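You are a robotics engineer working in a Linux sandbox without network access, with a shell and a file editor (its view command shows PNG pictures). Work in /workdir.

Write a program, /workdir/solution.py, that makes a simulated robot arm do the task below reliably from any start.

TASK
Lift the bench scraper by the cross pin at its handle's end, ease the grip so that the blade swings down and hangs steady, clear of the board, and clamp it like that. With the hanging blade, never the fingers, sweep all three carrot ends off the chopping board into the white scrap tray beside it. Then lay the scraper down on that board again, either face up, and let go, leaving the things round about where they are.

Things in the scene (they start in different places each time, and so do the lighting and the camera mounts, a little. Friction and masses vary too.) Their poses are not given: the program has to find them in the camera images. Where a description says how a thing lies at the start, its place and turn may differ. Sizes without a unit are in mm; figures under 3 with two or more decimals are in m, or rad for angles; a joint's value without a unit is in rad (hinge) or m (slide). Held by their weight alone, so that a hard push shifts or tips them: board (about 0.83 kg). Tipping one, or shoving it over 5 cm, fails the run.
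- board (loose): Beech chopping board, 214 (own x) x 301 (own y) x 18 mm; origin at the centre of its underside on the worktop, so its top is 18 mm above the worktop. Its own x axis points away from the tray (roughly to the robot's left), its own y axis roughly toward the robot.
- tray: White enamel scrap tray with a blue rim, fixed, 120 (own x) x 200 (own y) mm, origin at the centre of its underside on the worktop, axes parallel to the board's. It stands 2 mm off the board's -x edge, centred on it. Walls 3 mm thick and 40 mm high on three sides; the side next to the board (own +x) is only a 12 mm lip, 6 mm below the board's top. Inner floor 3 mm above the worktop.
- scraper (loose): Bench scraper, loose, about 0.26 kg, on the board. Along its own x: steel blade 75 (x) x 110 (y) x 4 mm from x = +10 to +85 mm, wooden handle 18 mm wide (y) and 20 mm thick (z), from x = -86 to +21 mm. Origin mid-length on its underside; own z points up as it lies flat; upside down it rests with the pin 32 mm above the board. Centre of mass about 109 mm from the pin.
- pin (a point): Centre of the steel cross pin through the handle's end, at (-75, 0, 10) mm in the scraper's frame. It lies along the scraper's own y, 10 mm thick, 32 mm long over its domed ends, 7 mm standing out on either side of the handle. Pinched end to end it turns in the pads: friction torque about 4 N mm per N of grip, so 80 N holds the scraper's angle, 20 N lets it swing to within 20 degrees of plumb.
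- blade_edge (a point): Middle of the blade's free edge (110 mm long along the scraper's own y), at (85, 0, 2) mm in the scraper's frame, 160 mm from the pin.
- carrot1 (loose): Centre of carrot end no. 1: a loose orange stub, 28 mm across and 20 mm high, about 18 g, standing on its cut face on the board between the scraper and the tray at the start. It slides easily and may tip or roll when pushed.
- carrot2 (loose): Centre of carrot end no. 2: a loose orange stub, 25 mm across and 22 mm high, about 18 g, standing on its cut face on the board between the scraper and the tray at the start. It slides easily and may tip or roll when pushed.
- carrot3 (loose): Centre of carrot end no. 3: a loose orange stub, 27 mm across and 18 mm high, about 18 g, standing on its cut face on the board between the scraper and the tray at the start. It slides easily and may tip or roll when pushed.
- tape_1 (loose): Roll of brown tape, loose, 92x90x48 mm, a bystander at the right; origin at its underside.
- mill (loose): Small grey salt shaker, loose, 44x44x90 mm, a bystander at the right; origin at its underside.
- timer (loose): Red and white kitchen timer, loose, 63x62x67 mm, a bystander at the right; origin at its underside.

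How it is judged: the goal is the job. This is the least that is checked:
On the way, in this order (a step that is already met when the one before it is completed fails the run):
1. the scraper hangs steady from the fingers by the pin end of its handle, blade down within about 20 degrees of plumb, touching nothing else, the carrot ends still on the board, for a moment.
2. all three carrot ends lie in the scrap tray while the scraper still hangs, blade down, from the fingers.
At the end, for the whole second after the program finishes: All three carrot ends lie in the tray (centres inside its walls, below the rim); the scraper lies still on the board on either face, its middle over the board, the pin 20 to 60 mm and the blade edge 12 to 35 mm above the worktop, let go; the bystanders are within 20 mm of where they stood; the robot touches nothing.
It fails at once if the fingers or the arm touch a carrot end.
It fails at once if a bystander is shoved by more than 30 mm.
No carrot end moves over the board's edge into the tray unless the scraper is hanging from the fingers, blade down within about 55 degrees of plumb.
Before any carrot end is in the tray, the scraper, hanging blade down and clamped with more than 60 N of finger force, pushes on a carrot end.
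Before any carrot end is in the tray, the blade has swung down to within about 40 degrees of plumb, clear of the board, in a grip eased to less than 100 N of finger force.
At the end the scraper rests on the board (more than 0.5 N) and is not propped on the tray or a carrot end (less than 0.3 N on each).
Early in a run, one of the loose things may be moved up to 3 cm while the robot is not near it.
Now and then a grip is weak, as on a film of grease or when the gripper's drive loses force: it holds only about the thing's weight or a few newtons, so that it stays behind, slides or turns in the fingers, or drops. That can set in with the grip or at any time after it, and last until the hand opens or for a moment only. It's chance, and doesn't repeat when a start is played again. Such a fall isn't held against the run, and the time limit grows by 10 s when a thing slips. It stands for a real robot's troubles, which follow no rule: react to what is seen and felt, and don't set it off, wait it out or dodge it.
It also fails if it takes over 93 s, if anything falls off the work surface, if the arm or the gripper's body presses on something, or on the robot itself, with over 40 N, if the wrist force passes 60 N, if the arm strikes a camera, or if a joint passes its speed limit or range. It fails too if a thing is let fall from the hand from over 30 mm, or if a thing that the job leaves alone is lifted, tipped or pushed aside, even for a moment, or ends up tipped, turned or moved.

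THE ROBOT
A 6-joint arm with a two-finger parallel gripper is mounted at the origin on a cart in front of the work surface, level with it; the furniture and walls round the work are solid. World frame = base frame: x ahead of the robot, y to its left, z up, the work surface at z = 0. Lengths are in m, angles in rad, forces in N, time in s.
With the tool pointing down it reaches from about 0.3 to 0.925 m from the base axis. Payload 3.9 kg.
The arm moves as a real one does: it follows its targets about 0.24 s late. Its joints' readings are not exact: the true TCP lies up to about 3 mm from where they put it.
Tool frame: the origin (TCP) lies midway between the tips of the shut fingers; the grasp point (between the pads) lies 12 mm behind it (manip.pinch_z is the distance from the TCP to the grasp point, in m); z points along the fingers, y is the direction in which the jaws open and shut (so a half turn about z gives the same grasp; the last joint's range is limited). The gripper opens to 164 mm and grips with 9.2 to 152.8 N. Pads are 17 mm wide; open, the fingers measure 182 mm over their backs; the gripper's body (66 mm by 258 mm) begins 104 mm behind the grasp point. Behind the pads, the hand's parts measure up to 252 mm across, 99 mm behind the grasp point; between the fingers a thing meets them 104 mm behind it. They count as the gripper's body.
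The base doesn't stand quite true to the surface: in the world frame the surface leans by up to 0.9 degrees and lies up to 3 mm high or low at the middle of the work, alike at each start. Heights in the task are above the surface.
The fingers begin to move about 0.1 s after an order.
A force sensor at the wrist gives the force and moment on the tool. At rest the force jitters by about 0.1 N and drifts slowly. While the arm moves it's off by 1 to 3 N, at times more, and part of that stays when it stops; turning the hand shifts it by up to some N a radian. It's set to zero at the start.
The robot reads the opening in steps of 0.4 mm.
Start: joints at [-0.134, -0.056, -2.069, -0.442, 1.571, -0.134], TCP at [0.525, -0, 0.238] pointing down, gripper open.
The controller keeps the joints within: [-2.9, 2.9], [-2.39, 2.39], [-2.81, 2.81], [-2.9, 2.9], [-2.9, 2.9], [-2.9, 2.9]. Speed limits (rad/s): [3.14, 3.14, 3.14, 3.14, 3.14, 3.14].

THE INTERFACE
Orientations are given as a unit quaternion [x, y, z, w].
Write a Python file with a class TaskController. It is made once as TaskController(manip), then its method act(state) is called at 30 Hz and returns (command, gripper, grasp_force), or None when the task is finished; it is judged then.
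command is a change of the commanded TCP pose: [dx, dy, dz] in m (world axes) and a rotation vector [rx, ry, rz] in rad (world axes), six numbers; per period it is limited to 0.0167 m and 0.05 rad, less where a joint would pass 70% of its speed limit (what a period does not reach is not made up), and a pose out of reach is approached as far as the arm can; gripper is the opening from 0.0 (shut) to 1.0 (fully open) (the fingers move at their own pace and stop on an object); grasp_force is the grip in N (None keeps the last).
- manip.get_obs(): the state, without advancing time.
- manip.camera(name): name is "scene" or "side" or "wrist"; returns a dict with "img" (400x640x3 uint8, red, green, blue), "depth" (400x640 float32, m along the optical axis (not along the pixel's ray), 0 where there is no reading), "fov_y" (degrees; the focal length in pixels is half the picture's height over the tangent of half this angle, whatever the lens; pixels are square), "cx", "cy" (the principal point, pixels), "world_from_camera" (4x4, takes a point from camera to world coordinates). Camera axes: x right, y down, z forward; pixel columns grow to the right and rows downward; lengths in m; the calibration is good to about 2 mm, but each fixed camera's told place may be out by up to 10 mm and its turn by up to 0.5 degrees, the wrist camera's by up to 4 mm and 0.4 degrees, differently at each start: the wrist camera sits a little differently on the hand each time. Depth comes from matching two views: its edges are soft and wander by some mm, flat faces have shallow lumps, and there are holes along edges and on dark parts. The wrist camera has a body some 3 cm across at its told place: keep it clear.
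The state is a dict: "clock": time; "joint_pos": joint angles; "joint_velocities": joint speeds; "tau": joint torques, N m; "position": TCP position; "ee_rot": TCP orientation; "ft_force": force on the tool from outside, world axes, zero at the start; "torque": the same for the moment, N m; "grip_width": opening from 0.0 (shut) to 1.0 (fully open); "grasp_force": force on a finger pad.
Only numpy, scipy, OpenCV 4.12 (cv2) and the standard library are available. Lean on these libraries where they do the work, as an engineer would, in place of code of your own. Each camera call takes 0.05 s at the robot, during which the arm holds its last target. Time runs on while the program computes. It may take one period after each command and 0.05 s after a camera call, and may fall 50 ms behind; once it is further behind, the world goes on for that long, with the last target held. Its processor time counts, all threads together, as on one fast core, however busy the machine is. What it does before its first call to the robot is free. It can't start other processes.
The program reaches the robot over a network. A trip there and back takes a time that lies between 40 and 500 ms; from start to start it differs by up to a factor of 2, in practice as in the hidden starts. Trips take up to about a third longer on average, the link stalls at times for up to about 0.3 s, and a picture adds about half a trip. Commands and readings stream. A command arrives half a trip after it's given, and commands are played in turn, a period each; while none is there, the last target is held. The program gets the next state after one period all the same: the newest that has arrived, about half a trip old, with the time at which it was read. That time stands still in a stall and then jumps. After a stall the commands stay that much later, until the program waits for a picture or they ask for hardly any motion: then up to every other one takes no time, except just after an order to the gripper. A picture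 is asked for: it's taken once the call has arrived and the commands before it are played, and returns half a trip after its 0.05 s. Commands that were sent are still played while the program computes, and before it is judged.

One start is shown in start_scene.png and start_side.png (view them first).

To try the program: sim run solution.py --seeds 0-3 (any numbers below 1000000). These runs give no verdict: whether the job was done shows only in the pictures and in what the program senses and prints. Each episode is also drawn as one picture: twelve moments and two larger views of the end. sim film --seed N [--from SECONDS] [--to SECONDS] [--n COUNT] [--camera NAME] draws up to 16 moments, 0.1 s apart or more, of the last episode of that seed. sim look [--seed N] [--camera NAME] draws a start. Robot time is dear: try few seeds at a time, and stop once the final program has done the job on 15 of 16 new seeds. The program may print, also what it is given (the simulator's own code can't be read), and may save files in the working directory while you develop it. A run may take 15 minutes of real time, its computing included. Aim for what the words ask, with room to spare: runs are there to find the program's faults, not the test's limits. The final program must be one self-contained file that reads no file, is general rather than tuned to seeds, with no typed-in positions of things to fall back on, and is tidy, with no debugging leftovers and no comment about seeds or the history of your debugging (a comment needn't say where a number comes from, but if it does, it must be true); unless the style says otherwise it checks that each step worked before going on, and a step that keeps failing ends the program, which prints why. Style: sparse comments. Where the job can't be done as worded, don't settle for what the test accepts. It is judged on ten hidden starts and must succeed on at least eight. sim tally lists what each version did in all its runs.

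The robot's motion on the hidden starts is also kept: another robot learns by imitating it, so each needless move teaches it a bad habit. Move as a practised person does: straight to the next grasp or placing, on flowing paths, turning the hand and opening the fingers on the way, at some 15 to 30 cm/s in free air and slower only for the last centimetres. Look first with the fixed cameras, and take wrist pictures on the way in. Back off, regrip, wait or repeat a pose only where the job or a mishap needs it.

View /workdir/start_scene.png

View /workdir/start_side.png

```bash
cd /workdir; ls -la; sim --help; sim run --help; sim look --help; sim film --help; nproc; python3 -c "import numpy, scipy, cv2; print(numpy.__version__, scipy.__version__, cv2.__version__)"; python3 -c "import matplotlib"
```

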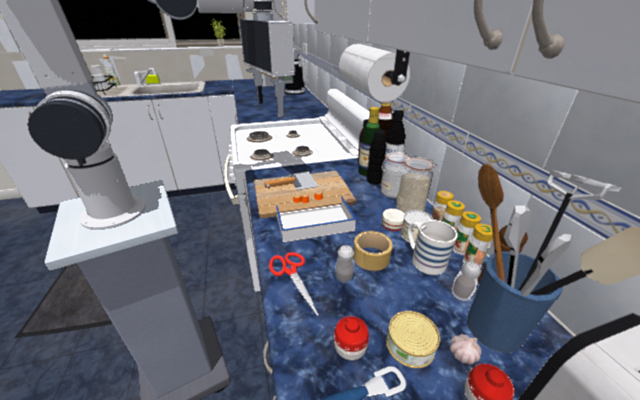

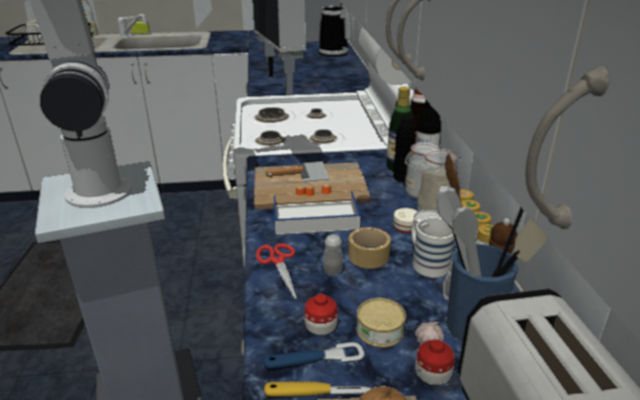

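```text
total 696
drwxr-xr-x  3 agent agent   4096 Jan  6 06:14 .
drwxr-xr-x 23 root  root    4096 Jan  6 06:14 ..
drwxr-xr-x  2 agent agent   4096 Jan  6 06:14 pics
-rw-r--r--  1 agent agent 384991 Jan  1  1970 start_scene.png
-rw-r--r--  1 agent agent 311761 Jan  1  1970 start_side.png
usage: sim [-h] {run,look,film,tally} ...

positional arguments:
  {run,look,film,tally}

options:
  -h, --help            show this help message and exit
usage: sim run [-h] [--seeds SEEDS] [--film] program

positional arguments:
  program

options:
  -h, --help     show this help message and exit
  --seeds SEEDS
  --film
usage: sim look [-h] [--seed SEED] [--camera CAMERA]

options:
  -h, --help       show this help message and exit
  --seed SEED
  --camera CAMERA
usage: sim film [-h] [--seed SEED] [--from START] [--to STOP] [--n N]
                [--camera CAMERA]

options:
  -h, --help       show this help message and exit
  --seed SEED
  --from START
  --to STOP
  --n N
  --camera CAMERA
4
2.3.5 1.16.1 4.12.0
Traceback (most recent call last):
  File "<string>", line 1, in <module>
    import matplotlib
ModuleNotFoundError: No module named 'matplotlib'
```

```bash
cd /workdir; mkdir -p data; cat > probe.py <<'E'
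import numpy as np, pickle, time, os
class TaskController:
    def __init__(s, manip):
        s.m=manip; s.n=0
        print([a for a in dir(manip) if not a.startswith('_')], manip.pinch_z)
    def act(s, st):
        if s.n==0:
            print(st)
            d={k:s.m.camera(k) for k in ('scene','side','wrist')}
            d['st']=st
            print(s.m.get_obs()['clock'])
            i=0
            while os.path.exists(f'/workdir/data/p{i}.pkl'): i+=1
            pickle.dump(d,open(f'/workdir/data/p{i}.pkl','wb'))
            for k in ('scene','side','wrist'): print(k,d[k]['fov_y'],d[k]['cx'],d[k]['cy'],d[k]['world_from_camera'].round(3))
        s.n+=1
        if s.n>3: return None
        return np.zeros(6),1.0,None
E
time sim run probe.py --seeds 0-3; ls data pics; sim look --seed 1 --camera wrist
```

```text
seed 0: ran (2.41 s)
  peaks (forces smoothed over 0.04 s; joint_speed as a share of its limit): {'wrist_N': 0.05, 'joint_speed': 0.0}
  printed:
    ['MotionError', 'camera', 'get_obs', 'pinch_z'] 0.0115
    {'clock': 0.0, 'joint_pos': array([-0.13422932, -0.0562475 , -2.06890928, -0.4413653 ,  1.57079743,
           -0.13427139]), 'joint_velocities': array([ 7.26882414e-04, -8.41929825e-04, -1.22289516e-03,  4.47857208e-05,
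           -8.81033543e-04, -4.37846356e-05]), 'tau': array([ 1.58108972e-01, -3.13845227e+01,  3.31488595e+01, -7.79583992e+00,
            1.47241482e-02,  5.70968134e-03]), 'position': array([ 5.24875562e-01, -1.20863568e-05,  2.38370042e-01]), 'ee_rot': array([ 9.99999969e-01,  2.10353597e-05, -2.47751665e-04, -3.40179481e-05]), 'ft_force': array([0., 0., 0.]), 'torque': array([-5.19305724e-05, -7.30679744e-04,  4.41995776e-04]), 'grasp_force': 0.0, 'grip_width': 0.9994879921979763}
    0.8417
    scene 67.39603764402172 319.58297710229704 204.43557056392 [[ 0.853 -0.297  0.43   0.137]
     [-0.522 -0.45   0.725 -0.972]
     [-0.022 -0.842 -0.539  0.505]
     [ 0.     0.     0.     1.   ]]
    side 41.21446757918418 323.13030591025296 205.66155553668813 [[ 0.92  -0.203  0.336  0.063]
     [-0.393 -0.442  0.807 -1.417]
     [-0.015 -0.874 -0.486  0.687]
     [ 0.     0.     0.     1.   ]]
    wrist 69.53694604738995 318.46290065887575 199.49179728703547 [[-0.001 -0.977 -0.214  0.6  ]
     [-1.     0.001  0.    -0.016]
     [ 0.     0.214 -0.977  0.473]
     [ 0.     0.     0.     1.   ]]
seed 1: ran (2.73 s)
  peaks (forces smoothed over 0.04 s; joint_speed as a share of its limit): {'wrist_N': 0.05, 'joint_speed': 0.0}
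  printed:
    ['MotionError', 'camera', 'get_obs', 'pinch_z'] 0.0115
    {'clock': 0.0, 'joint_pos': array([-0.13419604, -0.056217  , -2.0689557 , -0.44139843,  1.57080683,
           -0.13418336]), 'joint_velocities': array([-0.00012952, -0.00023822, -0.00104024,  0.00050867,  0.00150208,
            0.0010368 ]), 'tau': array([ 1.61175599e-01, -3.14030666e+01,  3.31558586e+01, -7.79373981e+00,
            3.03509960e-02,  1.32220783e-02]), 'position': array([5.24863867e-01, 9.85811506e-06, 2.38336301e-01]), 'ee_rot': array([ 9.99999963e-01, -6.34171555e-06, -2.68822038e-04, -4.15907579e-05]), 'ft_force': array([0., 0., 0.]), 'torque': array([0.00846899, 0.00564567, 0.00319121]), 'grasp_force': 0.0, 'grip_width': 0.9994879921979763}
    1.0833
    scene 67.39603764402172 319.58297710229704 204.43557056392 [[ 0.852 -0.277  0.445  0.155]
     [-0.524 -0.46   0.717 -0.952]
     [ 0.006 -0.844 -0.537  0.504]
     [ 0.     0.     0.     1.   ]]
    side 41.21446757918418 323.13030591025296 205.66155553668813 [[ 0.925 -0.198  0.325  0.08 ]
     [-0.381 -0.477  0.792 -1.412]
     [-0.002 -0.856 -0.516  0.71 ]
     [ 0.     0.     0.     1.   ]]
    wrist 69.53694604738995 318.46290065887575 199.49179728703547 [[-0.001 -0.977 -0.214  0.6  ]
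     [-1.     0.001  0.    -0.016]
     [ 0.     0.214 -0.977  0.473]
     [ 0.     0.     0.     1.   ]]
seed 2: ran (2.38 s)
  peaks (forces smoothed over 0.04 s; joint_speed as a share of its limit): {'wrist_N': 0.05, 'joint_speed': 0.0}
  printed:
    ['MotionError', 'camera', 'get_obs', 'pinch_z'] 0.0115
    {'clock': 0.0, 'joint_pos': array([-0.13415124, -0.05621586, -2.06893429, -0.44136841,  1.57077062,
           -0.13415666]), 'joint_velocities': array([-0.00028396, -0.00101144,  0.00080484,  0.00100704,  0.000902  ,
           -0.00095441]), 'tau': array([ 1.58159774e-01, -3.14155320e+01,  3.31483069e+01, -7.79612184e+00,
            1.60073221e-02, -1.01334862e-02]), 'position': array([5.24862965e-01, 2.23377131e-05, 2.38340671e-01]), 'ee_rot': array([ 9.99999962e-01,  2.71161892e-06, -2.76080635e-04, -2.42911575e-05]), 'ft_force': array([0., 0., 0.]), 'torque': array([-0.00013001,  0.00123036,  0.00092781]), 'grasp_force': 0.0, 'grip_width': 0.9994879921979763}
    0.8083
    scene 67.39603764402172 319.58297710229704 204.43557056392 [[ 0.857 -0.274  0.437  0.131]
     [-0.516 -0.473  0.714 -0.969]
     [ 0.011 -0.838 -0.546  0.509]
     [ 0.     0.     0.     1.   ]]
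    side 41.21446757918418 323.13030591025296 205.66155553668813 [[ 0.925 -0.186  0.33   0.087]
     [-0.379 -0.441  0.814 -1.415]
     [-0.006 -0.878 -0.479  0.706]
     [ 0.     0.     0.     1.   ]]
    wrist 69.53694604738995 318.46290065887575 199.49179728703547 [[-0.001 -0.977 -0.214  0.6  ]
     [-1.     0.001  0.    -0.017]
     [ 0.     0.214 -0.977  0.473]
     [ 0.     0.     0.     1.   ]]
seed 3: ran (2.52 s)
  peaks (forces smoothed over 0.04 s; joint_speed as a share of its limit): {'wrist_N': 0.05, 'joint_speed': 0.0}
  printed:
    ['MotionError', 'camera', 'get_obs', 'pinch_z'] 0.0115
    {'clock': 0.0, 'joint_pos': array([-0.13418352, -0.05622185, -2.06896753, -0.44137219,  1.57085163,
           -0.13420089]), 'joint_velocities': array([-4.87911573e-04,  1.62237328e-04,  1.52834980e-04,  1.25356306e-03,
           -9.30584427e-05, -6.63583338e-04]), 'tau': array([ 1.46323843e-01, -3.14364751e+01,  3.31451210e+01, -7.78025651e+00,
            2.26805256e-02, -1.97487942e-03]), 'position': array([5.24852556e-01, 3.17547689e-05, 2.38326547e-01]), 'ee_rot': array([ 9.99999958e-01,  8.67926335e-06, -2.82291096e-04, -6.60103692e-05]), 'ft_force': array([0., 0., 0.]), 'torque': array([-0.00666717,  0.00104426,  0.00508255]), 'grasp_force': 0.0, 'grip_width': 0.9994879921979763}
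    0.8917
    scene 67.39603764402172 319.58297710229704 204.43557056392 [[ 0.873 -0.238  0.425  0.142]
     [-0.486 -0.484  0.728 -0.956]
     [ 0.033 -0.842 -0.538  0.514]
     [ 0.     0.     0.     1.   ]]
    side 41.21446757918418 323.13030591025296 205.66155553668813 [[ 0.927 -0.156  0.341  0.062]
     [-0.373 -0.474  0.798 -1.415]
     [ 0.037 -0.867 -0.497  0.703]
     [ 0.     0.     0.     1.   ]]
    wrist 69.53694604738995 318.46290065887575 199.49179728703547 [[-0.001 -0.977 -0.214  0.6  ]
     [-1.     0.001  0.    -0.016]
     [ 0.     0.214 -0.977  0.473]
     [ 0.     0.     0.     1.   ]]
seed 0 drawn, picture: /workdir/pics/film_4_0.png
seed 1 drawn, picture: /workdir/pics/film_4_1.png
seed 2 drawn, picture: /workdir/pics/film_4_2.png
seed 3 drawn, picture: /workdir/pics/film_4_3.png
4 run
data:
p0.pkl
p1.pkl
p2.pkl
p3.pkl

pics:
film_4_0.png
film_4_1.png
film_4_2.png
film_4_3.png
picture: /workdir/pics/look_1.png

real	0m53.861s
user	0m0.073s
sys	0m0.036s
```

```bash
cd /workdir; cat > v.py <<'E'
import pickle,numpy as np,cv2
rows=[]
for i in range(4):
    d=pickle.load(open(f'data/p{i}.pkl','rb'))['wrist']
    dep=cv2.applyColorMap(np.clip((d['depth']-0.38)/0.16*255,0,255).astype(np.uint8),cv2.COLORMAP_TURBO)
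    rows.append(np.hstack([d['img'][...,::-1],dep]))
cv2.imwrite('pics/a.png',np.vstack(rows))
E
python3 v.py
```

View /workdir/pics/a.png

View /workdir/pics/film_4_0.png

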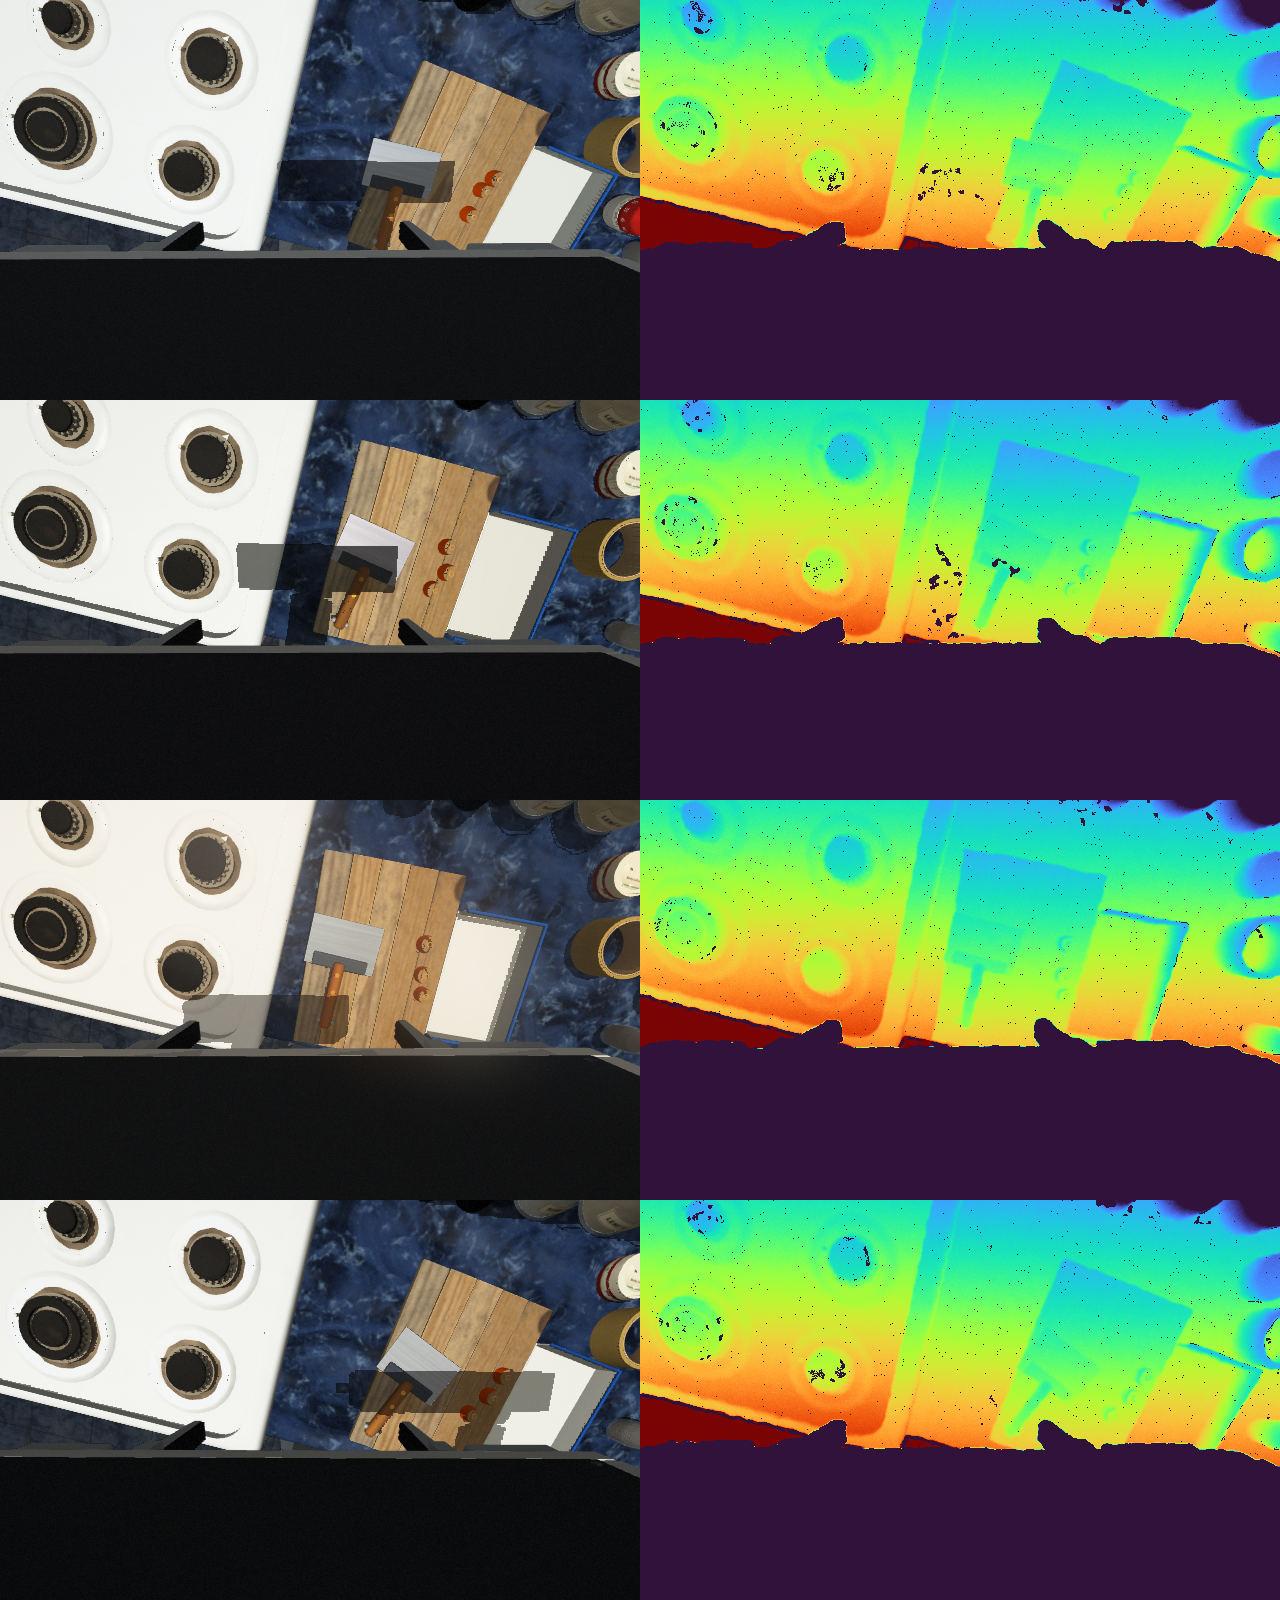

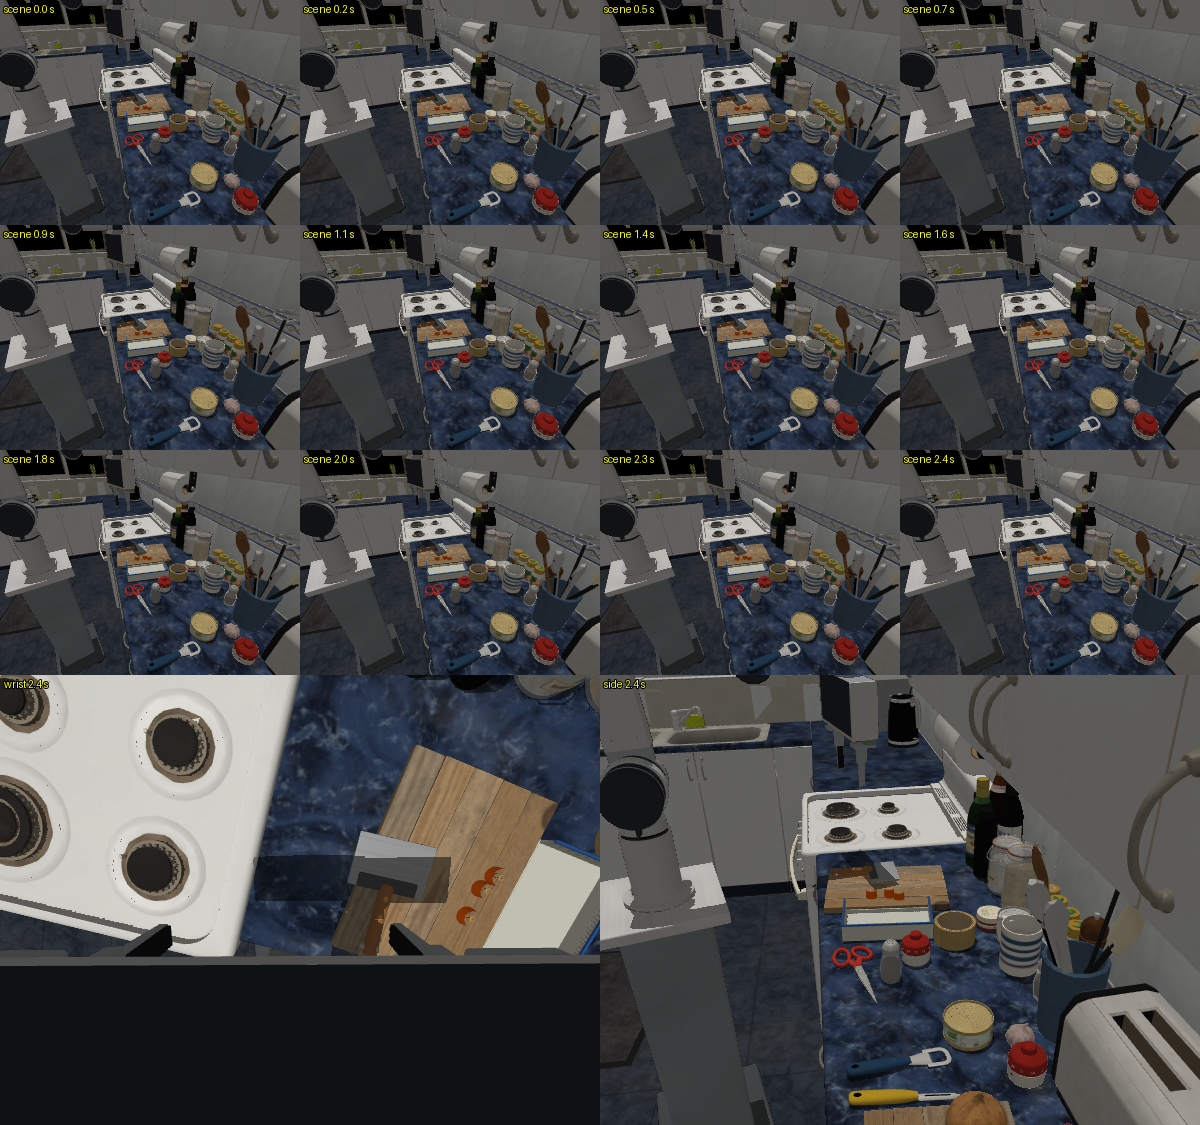

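```bash
cd /workdir; cat > u.py <<'E'
import pickle,numpy as np,cv2
def cloud(d):
    h,w=d['depth'].shape; f=h/2/np.tan(np.radians(d['fov_y'])/2)
    u,v=np.meshgrid(np.arange(w),np.arange(h)); z=d['depth']
    P=np.stack([(u-d['cx'])/f*z,(v-d['cy'])/f*z,z],-1); T=d['world_from_camera']
    return P@T[:3,:3].T+T[:3,3]
def top(d,x0=0.3,x1=0.95,y0=-0.5,y1=0.15,res=0.001,zr=(-0.005,0.06),r=1):
    P=cloud(d); m=d['depth']>0; p=P[m]; c=d['img'][m][:,::-1]
    o=np.argsort(p[:,2]); p=p[o]; c=c[o]
    H=int((x1-x0)/res); W=int((y1-y0)/res)
    i=((x1-p[:,0])/res).astype(int); j=((y1-p[:,1])/res).astype(int)
    k=(i>=0)&(i<H-r)&(j>=0)&(j<W-r)&(p[:,2]<0.45)
    I=np.zeros((H,W,3),np.uint8); Z=np.full((H,W),-1.)
    for a in range(r+1):
      for b in range(r+1):
        I[i[k]+a,j[k]+b]=c[k]; Z[i[k]+a,j[k]+b]=p[k,2]
    return I,cv2.applyColorMap(np.clip((Z-zr[0])/(zr[1]-zr[0])*255,0,255).astype(np.uint8),cv2.COLORMAP_TURBO)
E
cat > v.py <<'E'
from u import *
rows=[]
for i in range(2):
    D=pickle.load(open(f'data/p{i}.pkl','rb'))
    a=[top(D[k],r=1 if k=='wrist' else 2) for k in ('wrist','scene','side')]
    rows.append(np.hstack([x[0] for x in a])); rows.append(np.hstack([x[1] for x in a]))
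cv2.imwrite('pics/a.png',np.vstack(rows[:2]));cv2.imwrite('pics/b.png',np.vstack(rows[2:]))
rows=[]
for i in range(4):
    D=pickle.load(open(f'data/p{i}.pkl','rb'))
    rows.append(np.hstack([cv2.resize(D['wrist']['img'][100:260,290:450,::-1],None,fx=3,fy=3,interpolation=cv2.INTER_CUBIC),cv2.resize(D['scene']['img'][140:260,220:380,::-1],None,fx=4,fy=4,interpolation=cv2.INTER_CUBIC),cv2.resize(D['side']['img'][130:250,220:400,::-1],None,fx=4,fy=4,interpolation=cv2.INTER_CUBIC)]))
cv2.imwrite('pics/c.png',np.vstack(rows))
E
python3 v.py
```

View /workdir/pics/a.png

View /workdir/pics/c.png

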